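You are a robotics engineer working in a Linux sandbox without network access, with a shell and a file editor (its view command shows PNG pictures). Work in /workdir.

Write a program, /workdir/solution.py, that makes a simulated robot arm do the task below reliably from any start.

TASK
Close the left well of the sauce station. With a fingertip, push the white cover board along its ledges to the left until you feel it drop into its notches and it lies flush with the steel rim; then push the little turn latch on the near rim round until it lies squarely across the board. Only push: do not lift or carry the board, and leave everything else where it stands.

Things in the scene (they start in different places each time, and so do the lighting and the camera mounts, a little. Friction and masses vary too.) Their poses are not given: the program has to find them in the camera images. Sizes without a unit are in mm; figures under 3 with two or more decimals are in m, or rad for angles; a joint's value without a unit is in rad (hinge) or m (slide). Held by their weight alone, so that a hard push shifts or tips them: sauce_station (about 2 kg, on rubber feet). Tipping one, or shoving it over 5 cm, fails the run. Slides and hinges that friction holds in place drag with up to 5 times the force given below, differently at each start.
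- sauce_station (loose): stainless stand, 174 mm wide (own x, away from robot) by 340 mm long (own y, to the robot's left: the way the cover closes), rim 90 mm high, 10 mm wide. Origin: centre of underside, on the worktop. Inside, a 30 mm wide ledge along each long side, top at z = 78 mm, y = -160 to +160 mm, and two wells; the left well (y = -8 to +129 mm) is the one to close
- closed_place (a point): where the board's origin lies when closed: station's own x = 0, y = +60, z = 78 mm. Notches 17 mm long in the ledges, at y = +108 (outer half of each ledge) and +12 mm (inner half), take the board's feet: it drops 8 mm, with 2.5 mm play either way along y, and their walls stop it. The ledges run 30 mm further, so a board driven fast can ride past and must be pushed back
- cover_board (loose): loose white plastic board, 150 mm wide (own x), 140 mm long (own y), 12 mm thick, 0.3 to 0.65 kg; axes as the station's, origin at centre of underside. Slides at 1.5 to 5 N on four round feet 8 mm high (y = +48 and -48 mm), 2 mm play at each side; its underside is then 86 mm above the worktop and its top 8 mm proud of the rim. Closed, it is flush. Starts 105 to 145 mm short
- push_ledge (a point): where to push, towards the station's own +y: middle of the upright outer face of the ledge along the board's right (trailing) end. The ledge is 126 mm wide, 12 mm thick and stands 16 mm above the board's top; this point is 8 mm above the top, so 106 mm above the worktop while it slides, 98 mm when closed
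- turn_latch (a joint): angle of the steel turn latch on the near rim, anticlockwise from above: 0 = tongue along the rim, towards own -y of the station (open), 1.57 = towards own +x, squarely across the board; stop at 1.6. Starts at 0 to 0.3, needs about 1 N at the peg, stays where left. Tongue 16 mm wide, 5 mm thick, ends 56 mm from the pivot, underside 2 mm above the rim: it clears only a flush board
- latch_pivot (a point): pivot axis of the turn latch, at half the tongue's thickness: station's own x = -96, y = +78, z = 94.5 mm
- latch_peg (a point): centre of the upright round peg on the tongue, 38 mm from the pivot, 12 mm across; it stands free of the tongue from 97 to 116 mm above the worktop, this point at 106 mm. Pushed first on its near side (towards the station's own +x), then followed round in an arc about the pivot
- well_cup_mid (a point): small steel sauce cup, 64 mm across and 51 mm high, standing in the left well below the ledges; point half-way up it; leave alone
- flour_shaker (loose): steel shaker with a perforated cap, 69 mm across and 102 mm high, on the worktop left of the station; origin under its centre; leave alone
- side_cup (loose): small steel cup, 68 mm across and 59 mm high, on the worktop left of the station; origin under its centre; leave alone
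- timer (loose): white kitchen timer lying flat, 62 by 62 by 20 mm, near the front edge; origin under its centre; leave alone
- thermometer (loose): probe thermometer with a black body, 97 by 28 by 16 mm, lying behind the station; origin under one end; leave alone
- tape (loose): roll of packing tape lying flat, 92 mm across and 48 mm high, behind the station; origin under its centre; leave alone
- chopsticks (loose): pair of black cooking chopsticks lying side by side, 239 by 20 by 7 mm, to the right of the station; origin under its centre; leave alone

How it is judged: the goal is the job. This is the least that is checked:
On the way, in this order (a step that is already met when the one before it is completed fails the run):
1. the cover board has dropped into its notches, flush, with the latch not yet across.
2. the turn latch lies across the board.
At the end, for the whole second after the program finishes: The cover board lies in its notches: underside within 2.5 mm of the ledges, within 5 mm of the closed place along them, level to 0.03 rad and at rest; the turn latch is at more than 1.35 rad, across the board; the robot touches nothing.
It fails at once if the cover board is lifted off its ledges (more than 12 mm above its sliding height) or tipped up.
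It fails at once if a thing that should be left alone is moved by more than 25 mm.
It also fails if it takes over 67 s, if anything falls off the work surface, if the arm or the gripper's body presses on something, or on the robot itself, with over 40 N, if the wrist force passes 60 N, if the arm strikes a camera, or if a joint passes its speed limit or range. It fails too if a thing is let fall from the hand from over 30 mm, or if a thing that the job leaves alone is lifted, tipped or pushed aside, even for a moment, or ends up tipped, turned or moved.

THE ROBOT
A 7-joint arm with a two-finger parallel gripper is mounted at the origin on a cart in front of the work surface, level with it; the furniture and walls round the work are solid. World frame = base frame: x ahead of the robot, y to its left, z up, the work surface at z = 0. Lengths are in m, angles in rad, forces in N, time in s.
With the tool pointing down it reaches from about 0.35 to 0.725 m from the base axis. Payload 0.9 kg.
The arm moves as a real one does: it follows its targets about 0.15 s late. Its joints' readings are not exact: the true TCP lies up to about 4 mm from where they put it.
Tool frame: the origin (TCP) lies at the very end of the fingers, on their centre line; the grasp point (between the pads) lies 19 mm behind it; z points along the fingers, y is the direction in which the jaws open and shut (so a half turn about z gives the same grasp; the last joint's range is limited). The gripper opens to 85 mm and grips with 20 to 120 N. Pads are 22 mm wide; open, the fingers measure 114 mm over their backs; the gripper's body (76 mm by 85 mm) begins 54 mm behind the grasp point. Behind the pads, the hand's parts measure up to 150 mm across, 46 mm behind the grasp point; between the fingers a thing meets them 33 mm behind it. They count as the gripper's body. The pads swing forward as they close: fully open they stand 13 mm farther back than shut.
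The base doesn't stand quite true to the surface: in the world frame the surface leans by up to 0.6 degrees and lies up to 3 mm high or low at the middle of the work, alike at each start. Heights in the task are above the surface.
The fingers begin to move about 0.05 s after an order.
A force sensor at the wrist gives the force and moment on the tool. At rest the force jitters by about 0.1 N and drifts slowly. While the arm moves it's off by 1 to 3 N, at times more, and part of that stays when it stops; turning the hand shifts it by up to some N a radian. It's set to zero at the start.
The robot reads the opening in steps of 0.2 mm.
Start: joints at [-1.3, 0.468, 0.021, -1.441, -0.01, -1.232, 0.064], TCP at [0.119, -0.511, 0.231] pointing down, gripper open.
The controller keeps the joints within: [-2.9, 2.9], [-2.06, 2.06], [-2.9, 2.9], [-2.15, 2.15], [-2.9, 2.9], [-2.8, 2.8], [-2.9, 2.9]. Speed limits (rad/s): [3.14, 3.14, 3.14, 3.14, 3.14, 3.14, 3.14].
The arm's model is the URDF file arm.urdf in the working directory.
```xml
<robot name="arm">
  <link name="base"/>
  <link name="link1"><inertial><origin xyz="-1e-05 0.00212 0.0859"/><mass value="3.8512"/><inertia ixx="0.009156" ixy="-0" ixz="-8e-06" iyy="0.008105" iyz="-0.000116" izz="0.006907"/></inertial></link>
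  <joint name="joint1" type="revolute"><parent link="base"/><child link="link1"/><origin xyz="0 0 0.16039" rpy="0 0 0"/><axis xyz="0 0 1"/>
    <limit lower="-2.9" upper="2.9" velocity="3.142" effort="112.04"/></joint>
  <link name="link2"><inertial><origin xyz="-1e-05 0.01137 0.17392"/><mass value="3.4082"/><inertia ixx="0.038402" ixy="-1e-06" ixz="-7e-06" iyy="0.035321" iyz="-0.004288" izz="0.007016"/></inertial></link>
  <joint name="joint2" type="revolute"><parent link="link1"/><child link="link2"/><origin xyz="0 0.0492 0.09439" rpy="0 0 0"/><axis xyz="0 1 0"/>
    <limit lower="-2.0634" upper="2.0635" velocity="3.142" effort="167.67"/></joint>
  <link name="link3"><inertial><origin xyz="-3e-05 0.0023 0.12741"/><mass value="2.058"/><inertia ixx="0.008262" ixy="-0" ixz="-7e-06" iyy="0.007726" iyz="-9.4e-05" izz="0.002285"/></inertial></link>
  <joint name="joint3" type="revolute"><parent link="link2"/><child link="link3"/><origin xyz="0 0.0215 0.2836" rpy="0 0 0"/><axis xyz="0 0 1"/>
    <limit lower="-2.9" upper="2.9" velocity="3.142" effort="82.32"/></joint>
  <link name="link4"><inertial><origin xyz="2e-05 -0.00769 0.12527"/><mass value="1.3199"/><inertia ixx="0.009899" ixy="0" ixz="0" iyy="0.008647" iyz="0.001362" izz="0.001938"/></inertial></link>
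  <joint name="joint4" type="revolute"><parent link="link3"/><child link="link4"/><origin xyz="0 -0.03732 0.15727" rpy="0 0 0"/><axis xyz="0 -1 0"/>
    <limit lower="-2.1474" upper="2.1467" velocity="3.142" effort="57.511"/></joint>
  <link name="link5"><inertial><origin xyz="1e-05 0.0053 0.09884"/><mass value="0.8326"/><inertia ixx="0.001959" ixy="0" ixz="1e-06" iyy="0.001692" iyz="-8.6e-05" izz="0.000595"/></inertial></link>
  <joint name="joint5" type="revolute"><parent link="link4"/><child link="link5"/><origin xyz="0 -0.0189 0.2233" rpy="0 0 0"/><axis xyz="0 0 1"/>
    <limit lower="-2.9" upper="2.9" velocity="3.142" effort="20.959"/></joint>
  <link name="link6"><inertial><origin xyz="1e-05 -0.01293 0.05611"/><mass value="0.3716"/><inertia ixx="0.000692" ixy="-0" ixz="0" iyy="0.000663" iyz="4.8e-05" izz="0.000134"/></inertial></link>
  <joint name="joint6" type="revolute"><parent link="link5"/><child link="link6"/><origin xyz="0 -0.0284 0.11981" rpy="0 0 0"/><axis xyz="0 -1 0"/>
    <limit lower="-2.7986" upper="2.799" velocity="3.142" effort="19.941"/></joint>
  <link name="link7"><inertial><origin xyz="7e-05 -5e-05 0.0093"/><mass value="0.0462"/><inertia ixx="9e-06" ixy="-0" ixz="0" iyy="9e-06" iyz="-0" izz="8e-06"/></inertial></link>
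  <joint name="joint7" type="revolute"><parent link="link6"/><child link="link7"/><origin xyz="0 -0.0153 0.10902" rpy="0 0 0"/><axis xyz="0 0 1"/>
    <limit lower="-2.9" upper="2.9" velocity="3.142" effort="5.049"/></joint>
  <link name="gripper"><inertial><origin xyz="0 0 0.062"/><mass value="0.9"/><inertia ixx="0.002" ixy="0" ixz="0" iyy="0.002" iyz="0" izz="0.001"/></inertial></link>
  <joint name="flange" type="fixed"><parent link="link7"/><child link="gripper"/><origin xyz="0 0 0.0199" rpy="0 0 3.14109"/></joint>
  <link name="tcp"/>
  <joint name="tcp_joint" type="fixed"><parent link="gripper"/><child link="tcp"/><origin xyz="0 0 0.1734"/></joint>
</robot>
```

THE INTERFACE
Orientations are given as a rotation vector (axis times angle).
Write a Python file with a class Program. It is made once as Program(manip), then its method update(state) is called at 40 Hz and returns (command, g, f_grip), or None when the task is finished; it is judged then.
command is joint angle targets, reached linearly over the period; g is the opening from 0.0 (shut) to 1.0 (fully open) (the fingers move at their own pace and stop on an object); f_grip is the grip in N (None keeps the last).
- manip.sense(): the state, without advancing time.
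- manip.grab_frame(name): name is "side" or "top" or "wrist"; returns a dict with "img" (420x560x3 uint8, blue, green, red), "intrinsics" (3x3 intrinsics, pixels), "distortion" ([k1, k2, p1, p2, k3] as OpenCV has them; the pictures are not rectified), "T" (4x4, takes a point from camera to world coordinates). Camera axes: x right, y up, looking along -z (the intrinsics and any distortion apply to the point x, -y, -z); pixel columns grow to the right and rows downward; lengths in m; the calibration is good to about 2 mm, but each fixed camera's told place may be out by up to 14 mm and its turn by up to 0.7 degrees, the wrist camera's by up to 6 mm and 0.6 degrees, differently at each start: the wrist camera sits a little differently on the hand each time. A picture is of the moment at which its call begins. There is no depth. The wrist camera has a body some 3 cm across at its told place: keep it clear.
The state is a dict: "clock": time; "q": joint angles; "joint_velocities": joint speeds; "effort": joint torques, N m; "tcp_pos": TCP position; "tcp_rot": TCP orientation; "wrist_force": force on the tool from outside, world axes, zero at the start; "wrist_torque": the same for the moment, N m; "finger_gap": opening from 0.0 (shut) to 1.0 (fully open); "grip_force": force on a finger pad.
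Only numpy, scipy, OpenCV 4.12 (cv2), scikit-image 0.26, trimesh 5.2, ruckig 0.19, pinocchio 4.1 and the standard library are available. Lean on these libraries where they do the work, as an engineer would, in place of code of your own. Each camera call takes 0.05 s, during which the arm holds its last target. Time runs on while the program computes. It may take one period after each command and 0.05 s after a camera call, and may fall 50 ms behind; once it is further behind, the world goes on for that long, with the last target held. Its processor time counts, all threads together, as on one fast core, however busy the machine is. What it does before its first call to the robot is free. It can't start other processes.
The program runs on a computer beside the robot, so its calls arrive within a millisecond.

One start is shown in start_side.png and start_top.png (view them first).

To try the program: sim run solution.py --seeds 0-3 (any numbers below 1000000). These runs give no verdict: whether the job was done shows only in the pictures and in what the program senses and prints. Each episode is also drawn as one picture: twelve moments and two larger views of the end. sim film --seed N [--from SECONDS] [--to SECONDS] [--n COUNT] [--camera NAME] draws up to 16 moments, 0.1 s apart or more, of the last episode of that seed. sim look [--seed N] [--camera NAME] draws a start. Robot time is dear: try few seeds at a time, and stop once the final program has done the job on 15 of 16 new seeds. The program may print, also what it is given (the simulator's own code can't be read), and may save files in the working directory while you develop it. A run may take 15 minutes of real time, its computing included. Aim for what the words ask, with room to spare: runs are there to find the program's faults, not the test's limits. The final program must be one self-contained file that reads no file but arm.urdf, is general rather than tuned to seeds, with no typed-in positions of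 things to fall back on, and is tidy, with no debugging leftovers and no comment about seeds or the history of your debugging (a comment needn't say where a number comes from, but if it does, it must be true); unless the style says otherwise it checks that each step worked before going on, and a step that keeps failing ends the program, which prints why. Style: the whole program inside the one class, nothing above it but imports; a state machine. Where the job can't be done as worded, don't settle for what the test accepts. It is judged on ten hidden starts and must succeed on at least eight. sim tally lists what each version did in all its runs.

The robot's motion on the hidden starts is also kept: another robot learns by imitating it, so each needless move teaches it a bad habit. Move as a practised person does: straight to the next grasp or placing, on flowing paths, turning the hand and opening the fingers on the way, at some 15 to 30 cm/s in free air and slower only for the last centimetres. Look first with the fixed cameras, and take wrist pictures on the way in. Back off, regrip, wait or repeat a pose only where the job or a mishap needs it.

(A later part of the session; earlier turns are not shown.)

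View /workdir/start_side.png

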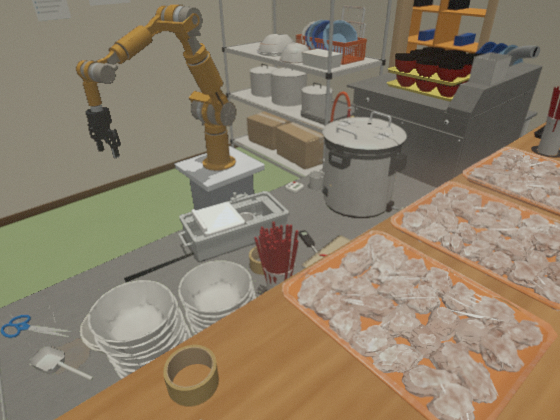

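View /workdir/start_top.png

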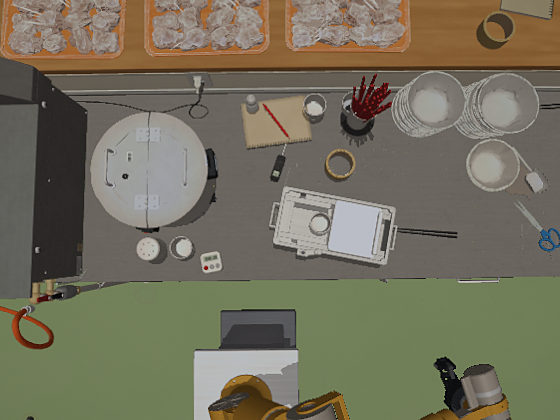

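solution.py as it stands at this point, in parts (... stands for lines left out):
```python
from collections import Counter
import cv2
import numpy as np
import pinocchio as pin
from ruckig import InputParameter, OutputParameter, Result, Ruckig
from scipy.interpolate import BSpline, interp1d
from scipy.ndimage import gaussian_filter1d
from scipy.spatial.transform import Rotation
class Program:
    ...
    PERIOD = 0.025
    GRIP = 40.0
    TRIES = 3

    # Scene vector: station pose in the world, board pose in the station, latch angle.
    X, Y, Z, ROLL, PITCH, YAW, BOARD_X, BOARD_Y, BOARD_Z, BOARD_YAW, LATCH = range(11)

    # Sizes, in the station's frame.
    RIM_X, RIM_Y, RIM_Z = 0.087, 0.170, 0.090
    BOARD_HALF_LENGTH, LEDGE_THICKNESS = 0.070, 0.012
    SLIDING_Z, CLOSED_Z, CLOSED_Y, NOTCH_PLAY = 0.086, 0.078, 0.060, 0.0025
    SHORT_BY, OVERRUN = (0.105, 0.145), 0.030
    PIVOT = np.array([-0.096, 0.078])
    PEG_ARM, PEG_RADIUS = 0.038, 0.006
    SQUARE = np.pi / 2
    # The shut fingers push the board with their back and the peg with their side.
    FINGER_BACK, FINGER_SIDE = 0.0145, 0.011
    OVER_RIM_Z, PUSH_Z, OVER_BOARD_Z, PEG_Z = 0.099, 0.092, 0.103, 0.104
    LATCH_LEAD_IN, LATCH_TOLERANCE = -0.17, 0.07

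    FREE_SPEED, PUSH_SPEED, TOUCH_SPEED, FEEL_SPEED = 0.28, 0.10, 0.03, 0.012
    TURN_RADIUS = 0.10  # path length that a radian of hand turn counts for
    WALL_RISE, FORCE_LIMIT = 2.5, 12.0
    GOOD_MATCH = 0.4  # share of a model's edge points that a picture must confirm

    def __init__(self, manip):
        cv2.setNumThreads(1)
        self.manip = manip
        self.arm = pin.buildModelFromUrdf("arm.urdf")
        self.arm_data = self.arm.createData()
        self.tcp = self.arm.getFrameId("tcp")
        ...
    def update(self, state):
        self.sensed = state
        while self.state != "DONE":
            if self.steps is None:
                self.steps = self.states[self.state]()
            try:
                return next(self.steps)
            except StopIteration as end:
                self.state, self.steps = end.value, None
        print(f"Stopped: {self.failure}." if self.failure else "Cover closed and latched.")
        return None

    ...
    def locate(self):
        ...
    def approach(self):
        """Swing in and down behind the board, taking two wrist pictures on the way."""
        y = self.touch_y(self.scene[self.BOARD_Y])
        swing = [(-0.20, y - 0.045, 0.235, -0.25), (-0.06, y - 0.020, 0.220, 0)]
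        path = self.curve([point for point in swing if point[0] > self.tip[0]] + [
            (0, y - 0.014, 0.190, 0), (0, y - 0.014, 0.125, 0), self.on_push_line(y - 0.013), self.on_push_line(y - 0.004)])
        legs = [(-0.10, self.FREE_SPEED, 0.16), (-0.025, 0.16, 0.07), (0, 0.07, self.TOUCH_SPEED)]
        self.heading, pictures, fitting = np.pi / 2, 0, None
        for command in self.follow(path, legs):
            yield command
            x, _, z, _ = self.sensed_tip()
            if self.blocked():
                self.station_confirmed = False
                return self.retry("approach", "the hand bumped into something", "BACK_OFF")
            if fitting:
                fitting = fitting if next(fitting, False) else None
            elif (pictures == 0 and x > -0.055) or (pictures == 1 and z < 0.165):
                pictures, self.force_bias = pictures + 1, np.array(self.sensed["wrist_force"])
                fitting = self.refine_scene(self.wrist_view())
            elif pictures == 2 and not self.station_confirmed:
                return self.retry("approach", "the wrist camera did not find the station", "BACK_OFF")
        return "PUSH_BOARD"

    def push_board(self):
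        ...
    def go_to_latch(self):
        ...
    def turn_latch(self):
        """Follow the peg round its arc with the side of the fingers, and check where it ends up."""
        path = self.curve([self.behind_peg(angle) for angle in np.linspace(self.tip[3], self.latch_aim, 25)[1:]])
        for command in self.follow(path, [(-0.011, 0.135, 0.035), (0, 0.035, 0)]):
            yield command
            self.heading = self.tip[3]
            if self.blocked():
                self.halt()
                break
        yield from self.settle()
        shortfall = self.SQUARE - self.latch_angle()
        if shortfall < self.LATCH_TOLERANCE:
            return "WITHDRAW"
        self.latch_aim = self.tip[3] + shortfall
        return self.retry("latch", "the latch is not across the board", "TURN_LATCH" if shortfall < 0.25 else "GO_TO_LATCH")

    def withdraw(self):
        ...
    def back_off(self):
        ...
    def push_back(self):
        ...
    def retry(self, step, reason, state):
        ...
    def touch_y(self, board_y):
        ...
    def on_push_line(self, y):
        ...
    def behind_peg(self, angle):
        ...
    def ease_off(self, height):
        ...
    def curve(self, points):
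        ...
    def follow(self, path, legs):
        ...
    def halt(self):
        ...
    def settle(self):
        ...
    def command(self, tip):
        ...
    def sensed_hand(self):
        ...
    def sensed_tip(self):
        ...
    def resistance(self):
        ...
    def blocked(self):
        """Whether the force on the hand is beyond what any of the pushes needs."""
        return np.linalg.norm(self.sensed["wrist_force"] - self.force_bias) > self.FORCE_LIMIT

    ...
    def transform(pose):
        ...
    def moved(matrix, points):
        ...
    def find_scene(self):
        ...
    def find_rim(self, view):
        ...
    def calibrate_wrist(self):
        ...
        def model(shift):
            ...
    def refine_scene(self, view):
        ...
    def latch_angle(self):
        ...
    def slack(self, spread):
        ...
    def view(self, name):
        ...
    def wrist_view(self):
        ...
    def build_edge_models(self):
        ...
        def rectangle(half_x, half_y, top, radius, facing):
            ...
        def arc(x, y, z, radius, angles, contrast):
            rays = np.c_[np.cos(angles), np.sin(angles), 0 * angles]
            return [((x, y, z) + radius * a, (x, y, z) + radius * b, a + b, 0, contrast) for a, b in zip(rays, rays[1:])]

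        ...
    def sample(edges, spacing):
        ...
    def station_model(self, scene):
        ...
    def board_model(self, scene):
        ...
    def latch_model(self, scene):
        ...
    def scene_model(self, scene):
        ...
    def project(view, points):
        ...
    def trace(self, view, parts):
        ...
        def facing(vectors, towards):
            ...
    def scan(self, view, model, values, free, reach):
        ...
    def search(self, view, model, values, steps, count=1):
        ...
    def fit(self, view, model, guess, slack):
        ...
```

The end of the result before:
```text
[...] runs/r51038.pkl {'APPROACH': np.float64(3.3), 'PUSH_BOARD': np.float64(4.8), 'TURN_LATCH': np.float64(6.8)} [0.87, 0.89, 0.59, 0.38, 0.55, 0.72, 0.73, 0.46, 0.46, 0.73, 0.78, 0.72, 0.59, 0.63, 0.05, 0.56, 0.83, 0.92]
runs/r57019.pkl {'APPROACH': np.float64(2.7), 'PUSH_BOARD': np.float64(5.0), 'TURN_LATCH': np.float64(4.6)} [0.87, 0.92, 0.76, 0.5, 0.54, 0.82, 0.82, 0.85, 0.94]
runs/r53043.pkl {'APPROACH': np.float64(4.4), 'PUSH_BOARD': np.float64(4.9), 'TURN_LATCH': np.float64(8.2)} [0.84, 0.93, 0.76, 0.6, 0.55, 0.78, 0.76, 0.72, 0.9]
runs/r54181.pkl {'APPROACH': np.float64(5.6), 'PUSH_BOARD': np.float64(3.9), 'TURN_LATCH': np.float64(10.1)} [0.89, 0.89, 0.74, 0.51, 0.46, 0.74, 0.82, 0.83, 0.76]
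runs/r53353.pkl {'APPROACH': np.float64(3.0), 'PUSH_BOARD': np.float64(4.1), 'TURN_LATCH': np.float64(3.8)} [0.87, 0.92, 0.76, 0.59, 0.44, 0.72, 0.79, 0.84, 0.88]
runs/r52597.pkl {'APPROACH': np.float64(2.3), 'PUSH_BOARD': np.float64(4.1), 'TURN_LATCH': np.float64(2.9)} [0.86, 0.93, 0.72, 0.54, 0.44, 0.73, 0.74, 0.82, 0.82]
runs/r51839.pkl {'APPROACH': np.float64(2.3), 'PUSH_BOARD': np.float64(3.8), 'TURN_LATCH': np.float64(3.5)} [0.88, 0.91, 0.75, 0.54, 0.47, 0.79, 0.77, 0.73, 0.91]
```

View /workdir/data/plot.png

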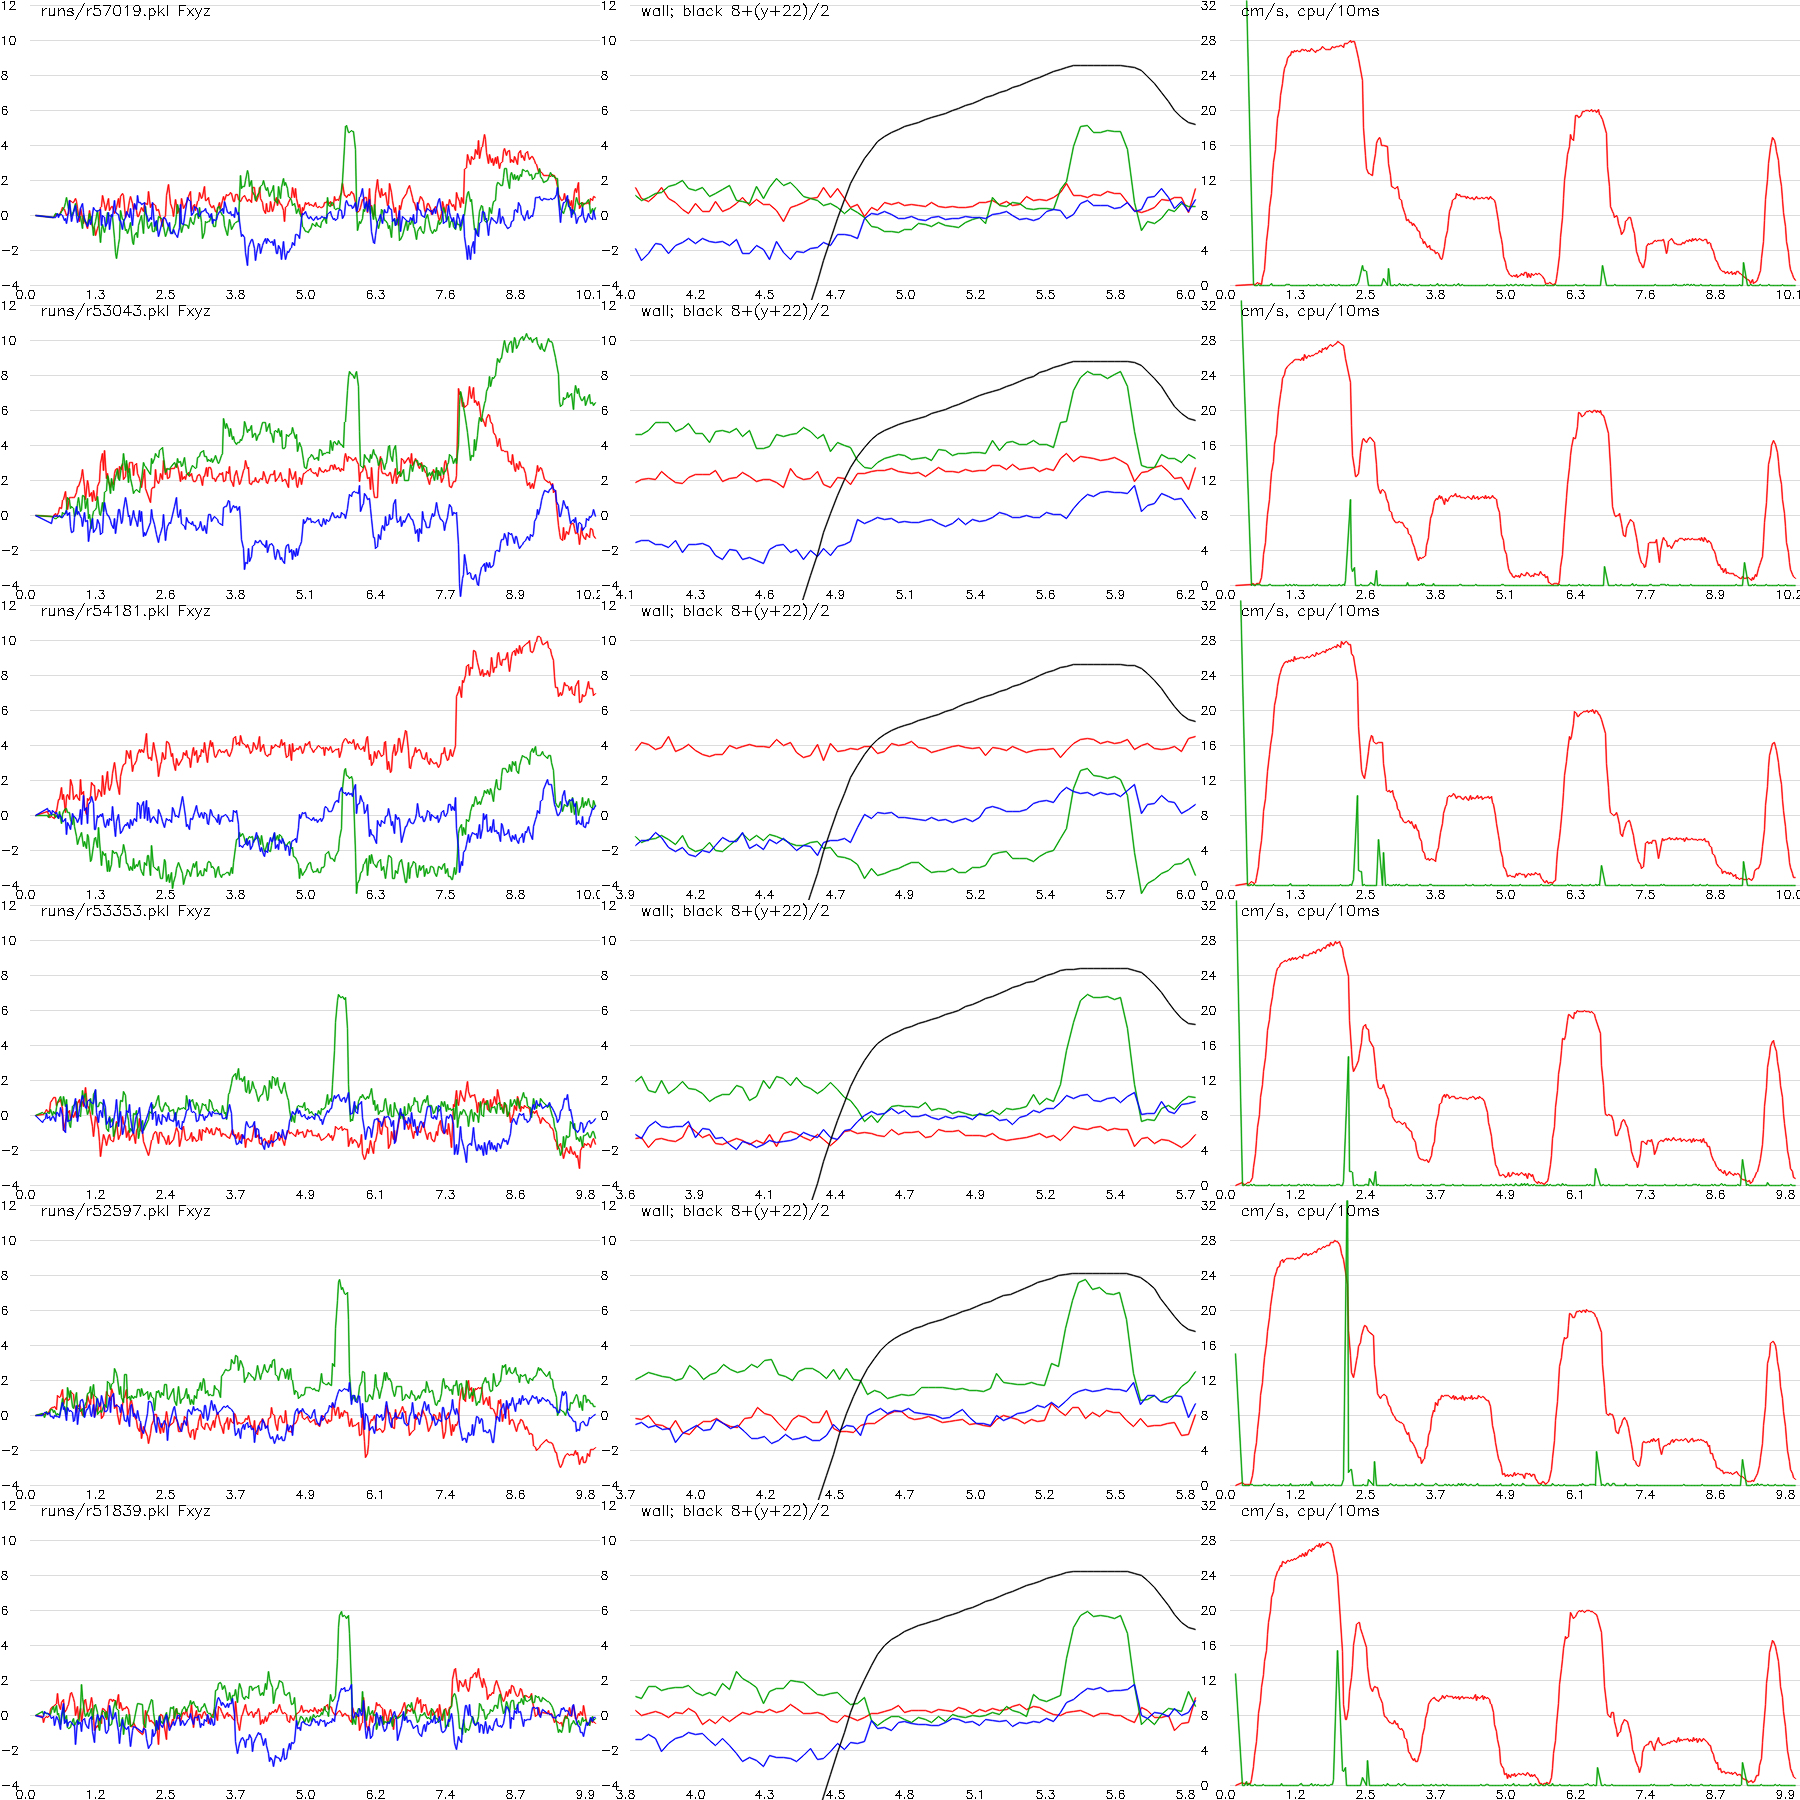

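```bash
cd /workdir; python3 - <<'E'
s=open('solution.py').read()
def rep(a,b):
    global s
    assert s.count(a)==1,a; s=s.replace(a,b)
rep("    WALL_RISE, FORCE_LIMIT = 2.5, 12.0\n","    WALL_RISE, FORCE_LIMIT = 2.5, 12.0\n    SENSOR_SHIFT = 4.0  # N of false reading allowed per radian that the hand has turned\n")
rep('''        return np.linalg.norm(self.sensed["wrist_force"] - self.force_bias) > self.FORCE_LIMIT''','''        force = np.linalg.norm(self.sensed["wrist_force"] - self.force_bias)
        return force > self.FORCE_LIMIT + self.SENSOR_SHIFT * abs(self.tip[3])''')
rep("(0, y - 0.014, 0.125, 0), self.on_push_line","(0, y - 0.014, 0.125, 0),\n            self.on_push_line")
rep('''        shortfall = self.SQUARE - self.latch_angle()
''','''        self.scene[self.LATCH] = self.latch_angle()
        shortfall = self.SQUARE - self.scene[self.LATCH]
''')
rep('''        return self.retry("latch", "the latch is not across the board", "TURN_LATCH" if shortfall < 0.25 else "GO_TO_LATCH")''','''        still_on_peg = shortfall < 0.25
        return self.retry("latch", "the latch is not across the board", "TURN_LATCH" if still_on_peg else "GO_TO_LATCH")''')
rep('''        print(f"Stopped: {self.failure}." if self.failure else "Cover closed and latched.")
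''','''        if self.failure:
            print(f"Stopped: {self.failure}.")
        else:
            print(f"Cover closed, latch at {self.scene[self.LATCH]:.2f} rad.")
''')
rep('''            return [((x, y, z) + radius * a, (x, y, z) + radius * b, a + b, 0, contrast) for a, b in zip(rays, rays[1:])]''','''            return [((x, y, z) + radius * a, (x, y, z) + radius * b, a + b, 0, contrast)
                    for a, b in zip(rays, rays[1:])]''')
rep("    # Sizes, in the station's frame.\n","    # Sizes and places in the station's frame, in m.\n")
open('solution.py','w').write(s)
E
awk 'length>120{print FNR": "length}' solution.py; sim run solution.py --seeds 100-107; sim run solution.py --seeds 108-115; sim tally
```

```text
seed 100: ran (11.85 s, 0.68 s of it while the program computed)
  peaks (forces smoothed over 0.04 s; joint_speed as a share of its limit): {'wrist_N': 5.63, 'joint_speed': 0.38}
  printed:
    Cover closed, latch at 1.57 rad.
seed 101: ran (11.91 s, 0.61 s of it while the program computed)
  peaks (forces smoothed over 0.04 s; joint_speed as a share of its limit): {'wrist_N': 6.7, 'joint_speed': 0.37}
  printed:
    Cover closed, latch at 1.58 rad.
seed 102: ran (11.77 s, 0.45 s of it while the program computed)
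  peaks (forces smoothed over 0.04 s; joint_speed as a share of its limit): {'wrist_N': 6.49, 'joint_speed': 0.37}
  printed:
    Cover closed, latch at 1.54 rad.
seed 103: ran (11.76 s, 0.26 s of it while the program computed)
  peaks (forces smoothed over 0.04 s; joint_speed as a share of its limit): {'wrist_N': 5.7, 'joint_speed': 0.36}
  printed:
    Cover closed, latch at 1.56 rad.
seed 104: ran (11.15 s)
  peaks (forces smoothed over 0.04 s; joint_speed as a share of its limit): {'wrist_N': 5.61, 'joint_speed': 0.38}
  printed:
    Cover closed, latch at 1.53 rad.
seed 105: ran (11.52 s)
  peaks (forces smoothed over 0.04 s; joint_speed as a share of its limit): {'wrist_N': 5.21, 'joint_speed': 0.37}
  printed:
    Cover closed, latch at 1.57 rad.
seed 106: ran (11.62 s, 0.54 s of it while the program computed)
  peaks (forces smoothed over 0.04 s; joint_speed as a share of its limit): {'wrist_N': 6.28, 'joint_speed': 0.37}
  printed:
    Cover closed, latch at 1.56 rad.
seed 107: ran (11.42 s)
  peaks (forces smoothed over 0.04 s; joint_speed as a share of its limit): {'wrist_N': 5.48, 'joint_speed': 0.37}
  printed:
    Cover closed, latch at 1.59 rad.
seed 100 drawn, picture: /workdir/pics/film_40_100.png
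seed 101 drawn, picture: /workdir/pics/film_40_101.png
seed 102 drawn, picture: /workdir/pics/film_40_102.png
seed 103 drawn, picture: /workdir/pics/film_40_103.png
seed 104 drawn, picture: /workdir/pics/film_40_104.png
seed 105 drawn, picture: /workdir/pics/film_40_105.png
seed 106 drawn, picture: /workdir/pics/film_40_106.png
seed 107 drawn, picture: /workdir/pics/film_40_107.png
8 run
seed 108: ran (11.69 s, 0.22 s of it while the program computed)
  peaks (forces smoothed over 0.04 s; joint_speed as a share of its limit): {'wrist_N': 5.55, 'joint_speed': 0.37}
  printed:
    Cover closed, latch at 1.54 rad.
seed 109: ran (11.69 s, 0.17 s of it while the program computed)
  peaks (forces smoothed over 0.04 s; joint_speed as a share of its limit): {'wrist_N': 5.8, 'joint_speed': 0.37}
  printed:
    Cover closed, latch at 1.53 rad.
seed 110: ran (11.35 s, 0.23 s of it while the program computed)
  peaks (forces smoothed over 0.04 s; joint_speed as a share of its limit): {'wrist_N': 5.98, 'joint_speed': 0.37}
  printed:
    Cover closed, latch at 1.56 rad.
seed 111: ran (12.06 s, 0.66 s of it while the program computed)
  peaks (forces smoothed over 0.04 s; joint_speed as a share of its limit): {'wrist_N': 5.66, 'joint_speed': 0.37}
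  printed:
    Cover closed, latch at 1.58 rad.
seed 112: ran (11.42 s, 0.1 s of it while the program computed)
  peaks (forces smoothed over 0.04 s; joint_speed as a share of its limit): {'wrist_N': 5.8, 'joint_speed': 0.38}
  printed:
    Cover closed, latch at 1.56 rad.
seed 113: ran (11.22 s)
  peaks (forces smoothed over 0.04 s; joint_speed as a share of its limit): {'wrist_N': 7.09, 'joint_speed': 0.37}
  printed:
    Cover closed, latch at 1.55 rad.
seed 114: ran (11.4 s, 0.17 s of it while the program computed)
  peaks (forces smoothed over 0.04 s; joint_speed as a share of its limit): {'wrist_N': 6.66, 'joint_speed': 0.37}
  printed:
    Cover closed, latch at 1.55 rad.
seed 115: ran (11.68 s, 0.28 s of it while the program computed)
  peaks (forces smoothed over 0.04 s; joint_speed as a share of its limit): {'wrist_N': 5.21, 'joint_speed': 0.37}
  printed:
    Cover closed, latch at 1.55 rad.
seed 108 drawn, picture: /workdir/pics/film_48_108.png
seed 109 drawn, picture: /workdir/pics/film_48_109.png
seed 110 drawn, picture: /workdir/pics/film_48_110.png
seed 111 drawn, picture: /workdir/pics/film_48_111.png
seed 112 drawn, picture: /workdir/pics/film_48_112.png
seed 113 drawn, picture: /workdir/pics/film_48_113.png
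seed 114 drawn, picture: /workdir/pics/film_48_114.png
seed 115 drawn, picture: /workdir/pics/film_48_115.png
8 run
version 1, probe.py: 6 runs, on seeds 0-5; peak wrist force 0 N, highest fall 0 mm, largest shift of a thing to be left alone 0 mm
version 2, probe2.py: 3 runs, on seeds 0-2; peak wrist force 1 N, highest fall 0 mm, largest shift of a thing to be left alone 0 mm
version 3, probe2.py: 5 runs, on seeds 2-6; peak wrist force 1 N, highest fall 0 mm, largest shift of a thing to be left alone 0 mm
version 4, dev.py: 2 runs, on seeds 3-4; peak wrist force 7 N, highest fall 1 mm, largest shift of a thing to be left alone 0 mm
version 5, dev.py: 6 runs, on seeds 7-12; peak wrist force 6 N, highest fall 2 mm, largest shift of a thing to be left alone 0 mm
version 6, dev1.py: 1 runs, on seeds 8; peak wrist force 6 N, highest fall 2 mm, largest shift of a thing to be left alone 0 mm
version 7, dev2.py: 1 runs, on seeds 11; peak wrist force 4 N, highest fall 1 mm, largest shift of a thing to be left alone 0 mm
version 8, dev1.py: 1 runs, on seeds 8; peak wrist force 14 N, highest fall 0 mm, largest shift of a thing to be left alone 3 mm
version 9, dev2.py: 1 runs, on seeds 11; peak wrist force 4 N, highest fall 1 mm, largest shift of a thing to be left alone 0 mm
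version 10, dev.py: 6 runs, on seeds 20-25; peak wrist force 6 N, highest fall 2 mm, largest shift of a thing to be left alone 0 mm
version 11, solution.py as it stands: 16 runs, on seeds 100-115; peak wrist force 7 N, highest fall 3 mm, largest shift of a thing to be left alone 0 mm
```

```bash
cd /workdir; python3 - <<'E'
import cv2,glob,numpy as np
ims=[cv2.resize(cv2.imread(glob.glob(f'pics/film_4*_{s}.png')[0])[675:,:600],(480,360)) for s in range(100,116)]
cv2.imwrite('data/o.png',np.vstack([np.hstack(ims[i:i+4]) for i in range(0,16,4)]))
E
sim film --seed 100 --from 0.4 --to 3.4 --n 16 --camera top; sim film --seed 111 --from 0.4 --to 3.4 --n 16 --camera top; ls -t pics | head -2
```

View /workdir/data/o.png

```text
picture: /workdir/pics/part_1_100.png
picture: /workdir/pics/part_2_111.png
part_2_111.png
part_1_100.png
```

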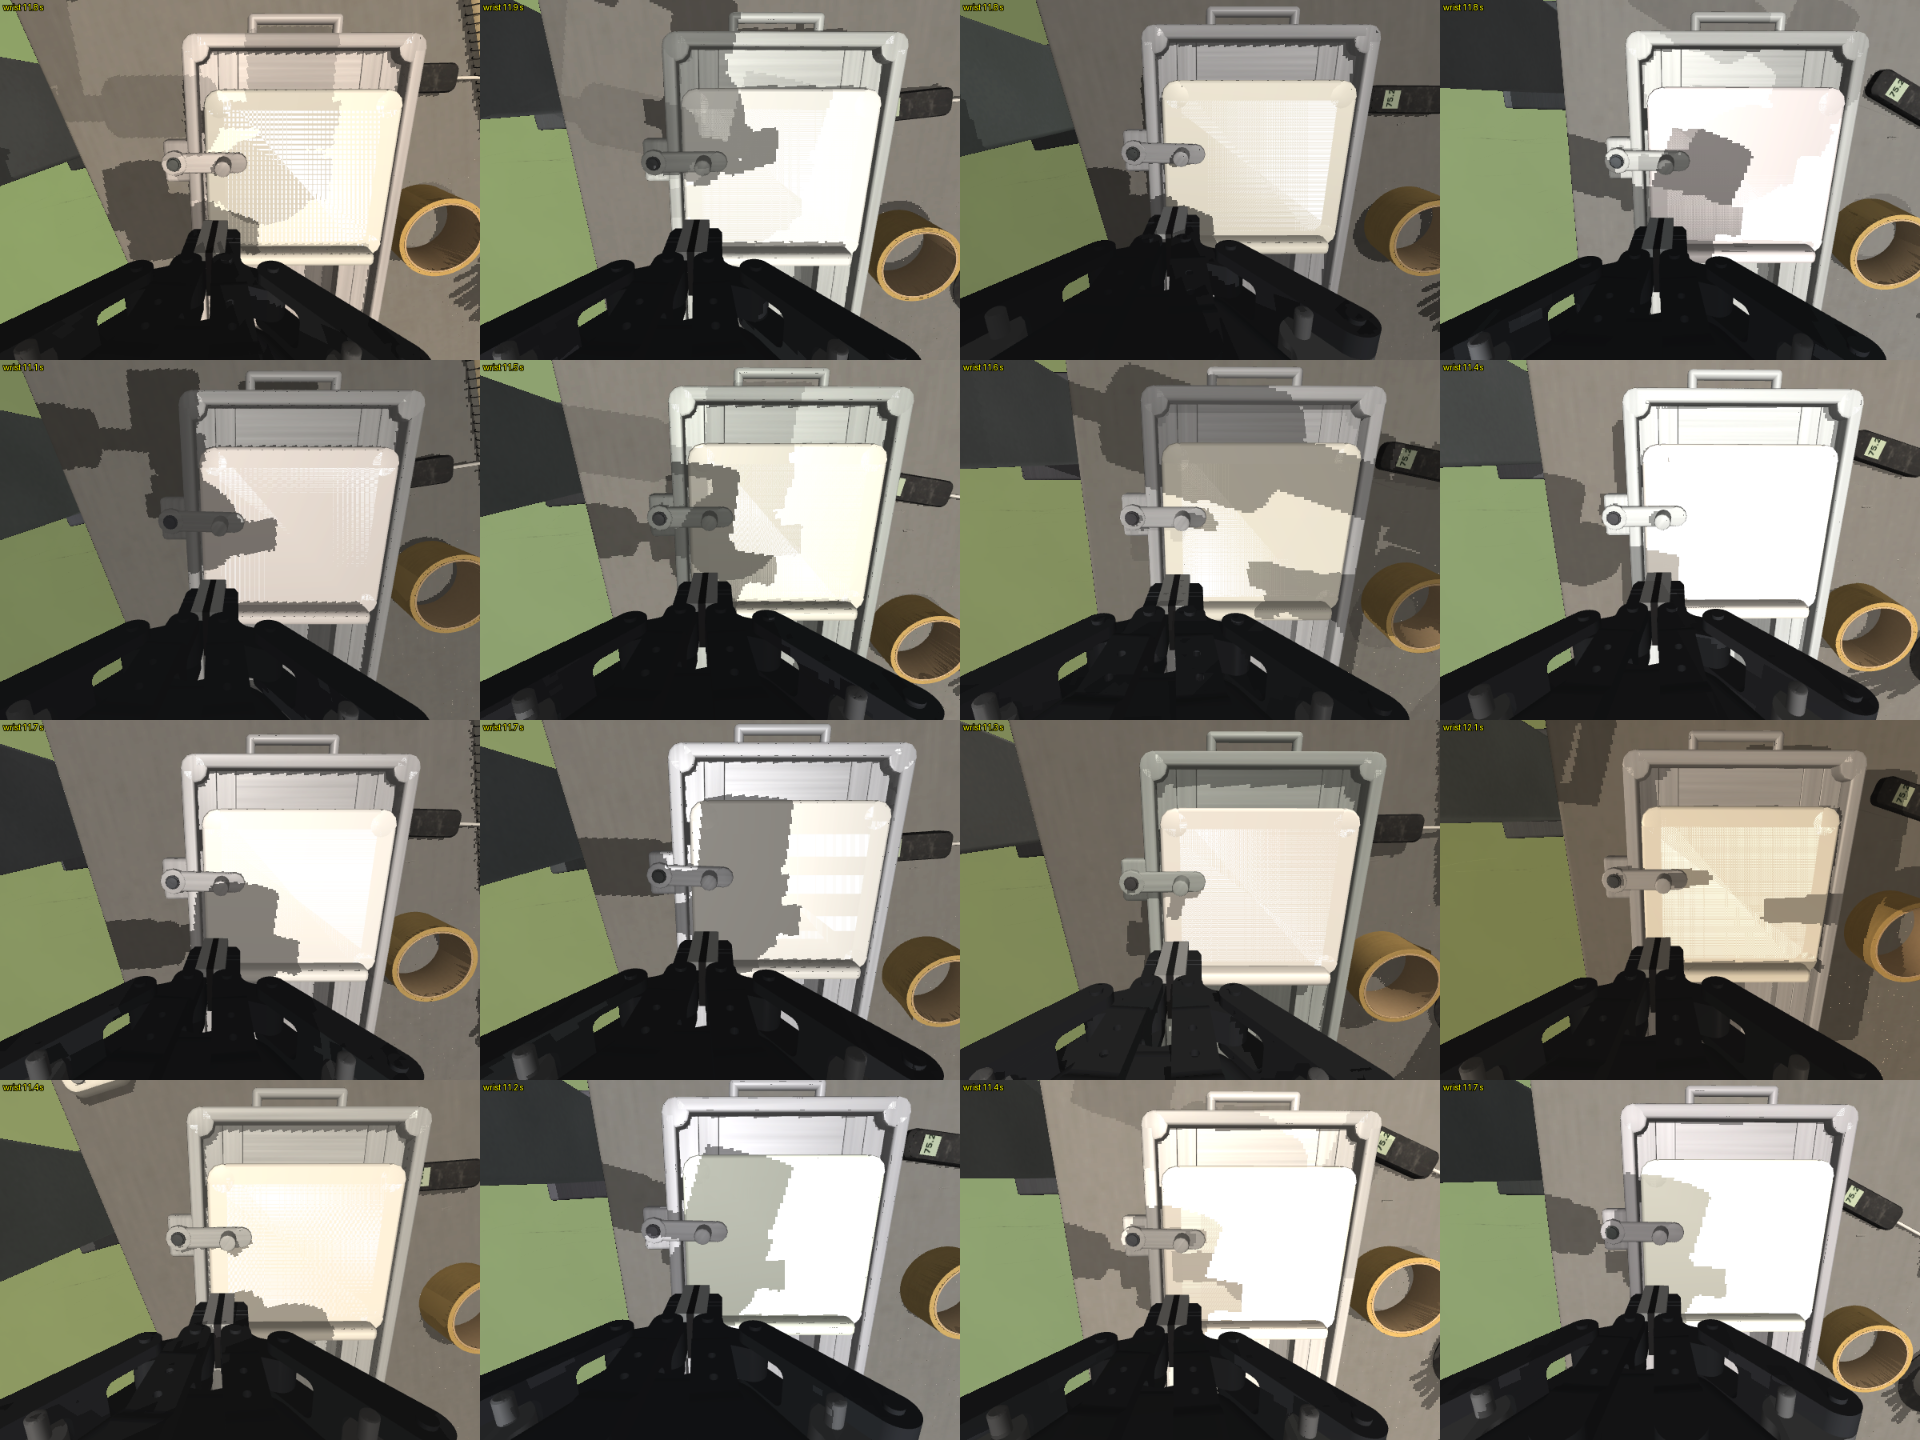

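```bash
cd /workdir; python3 -c "
import cv2,numpy as np
cv2.imwrite('data/o.png',np.vstack([cv2.imread('pics/part_1_100.png'),cv2.imread('pics/part_2_111.png')]))"
```

View /workdir/data/o.png

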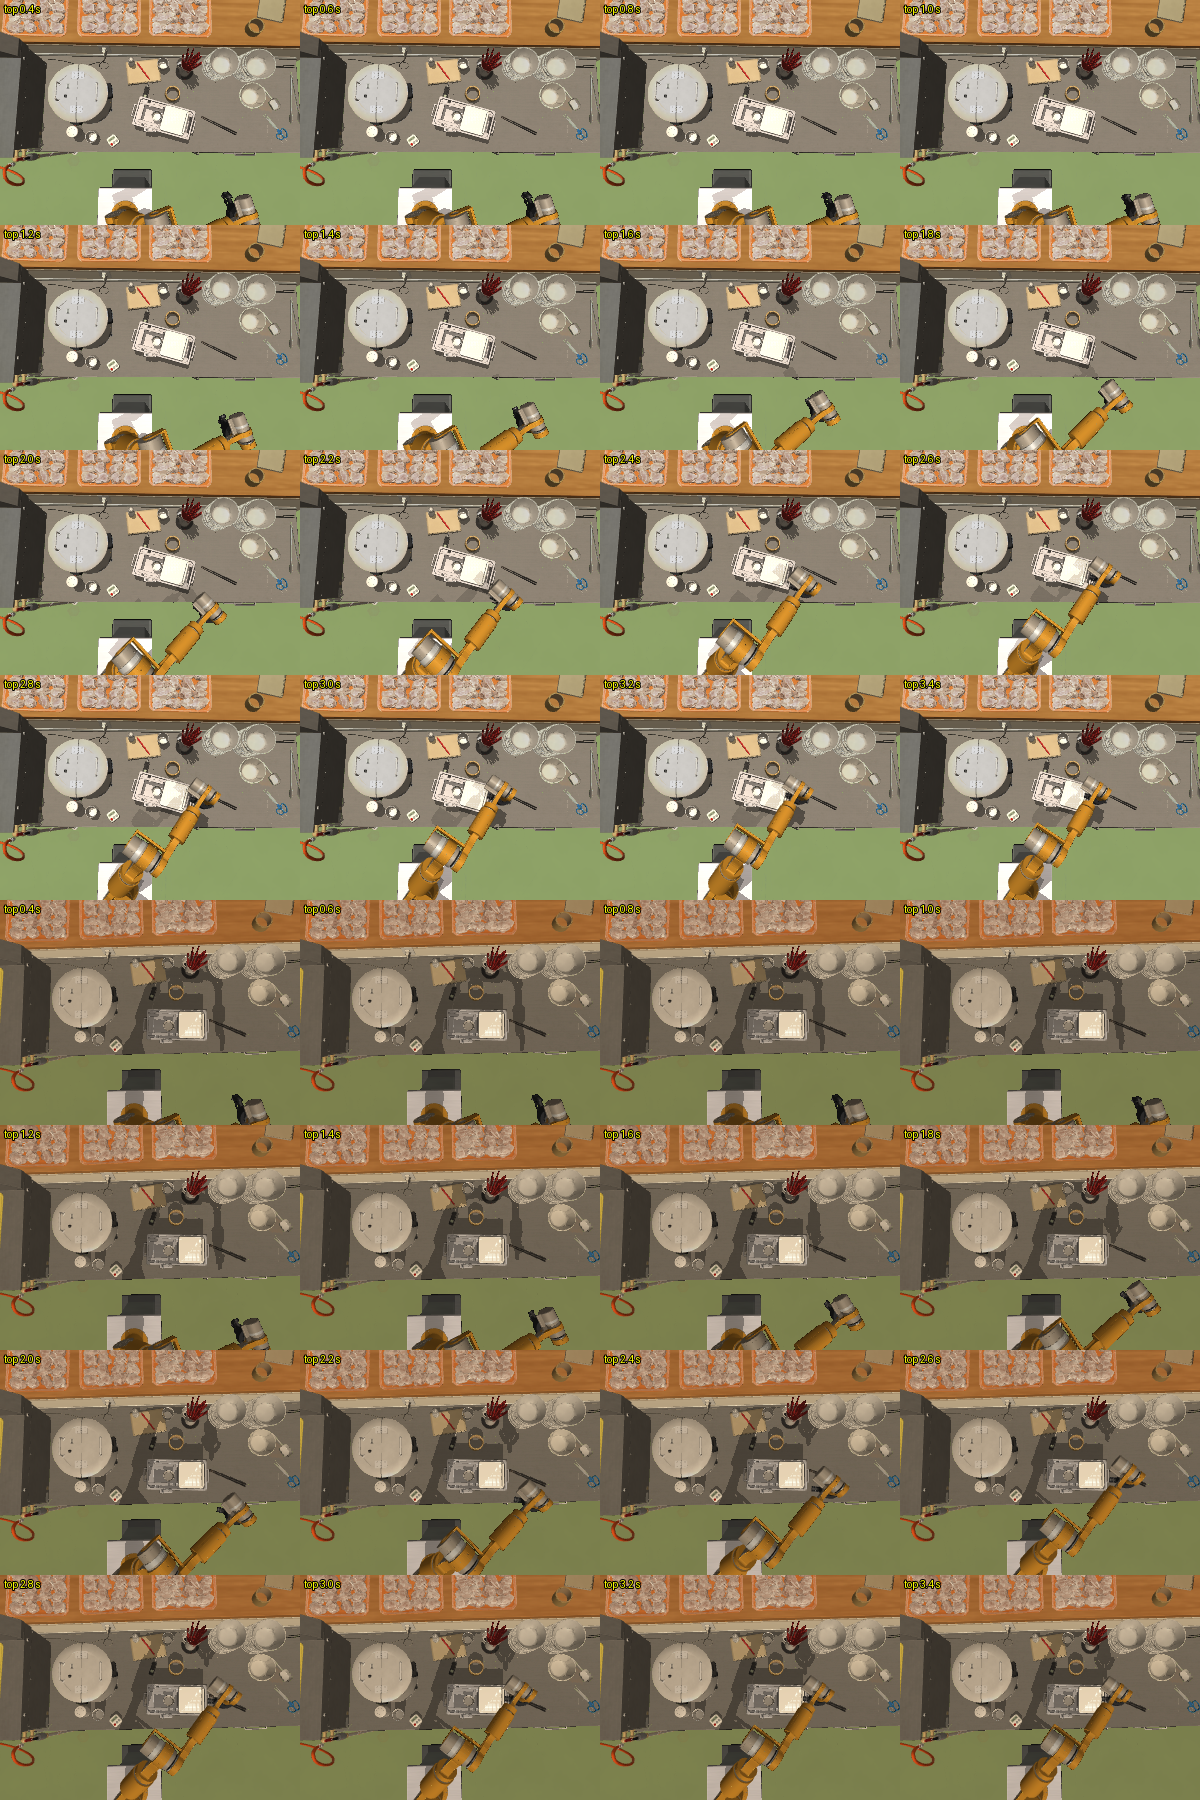

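```bash
cd /workdir; rm -rf data old runs __pycache__ dev*.py f1.py f2.py fitlib.py lat.py off.py plot.py probe*.py v*.py; ls; sim tally | tail -1
```

```text
arm.urdf
pics
solution.py
start_side.png
start_top.png
version 11, solution.py as it stands: 16 runs, on seeds 100-115; peak wrist force 7 N, highest fall 3 mm, largest shift of a thing to be left alone 0 mm
```

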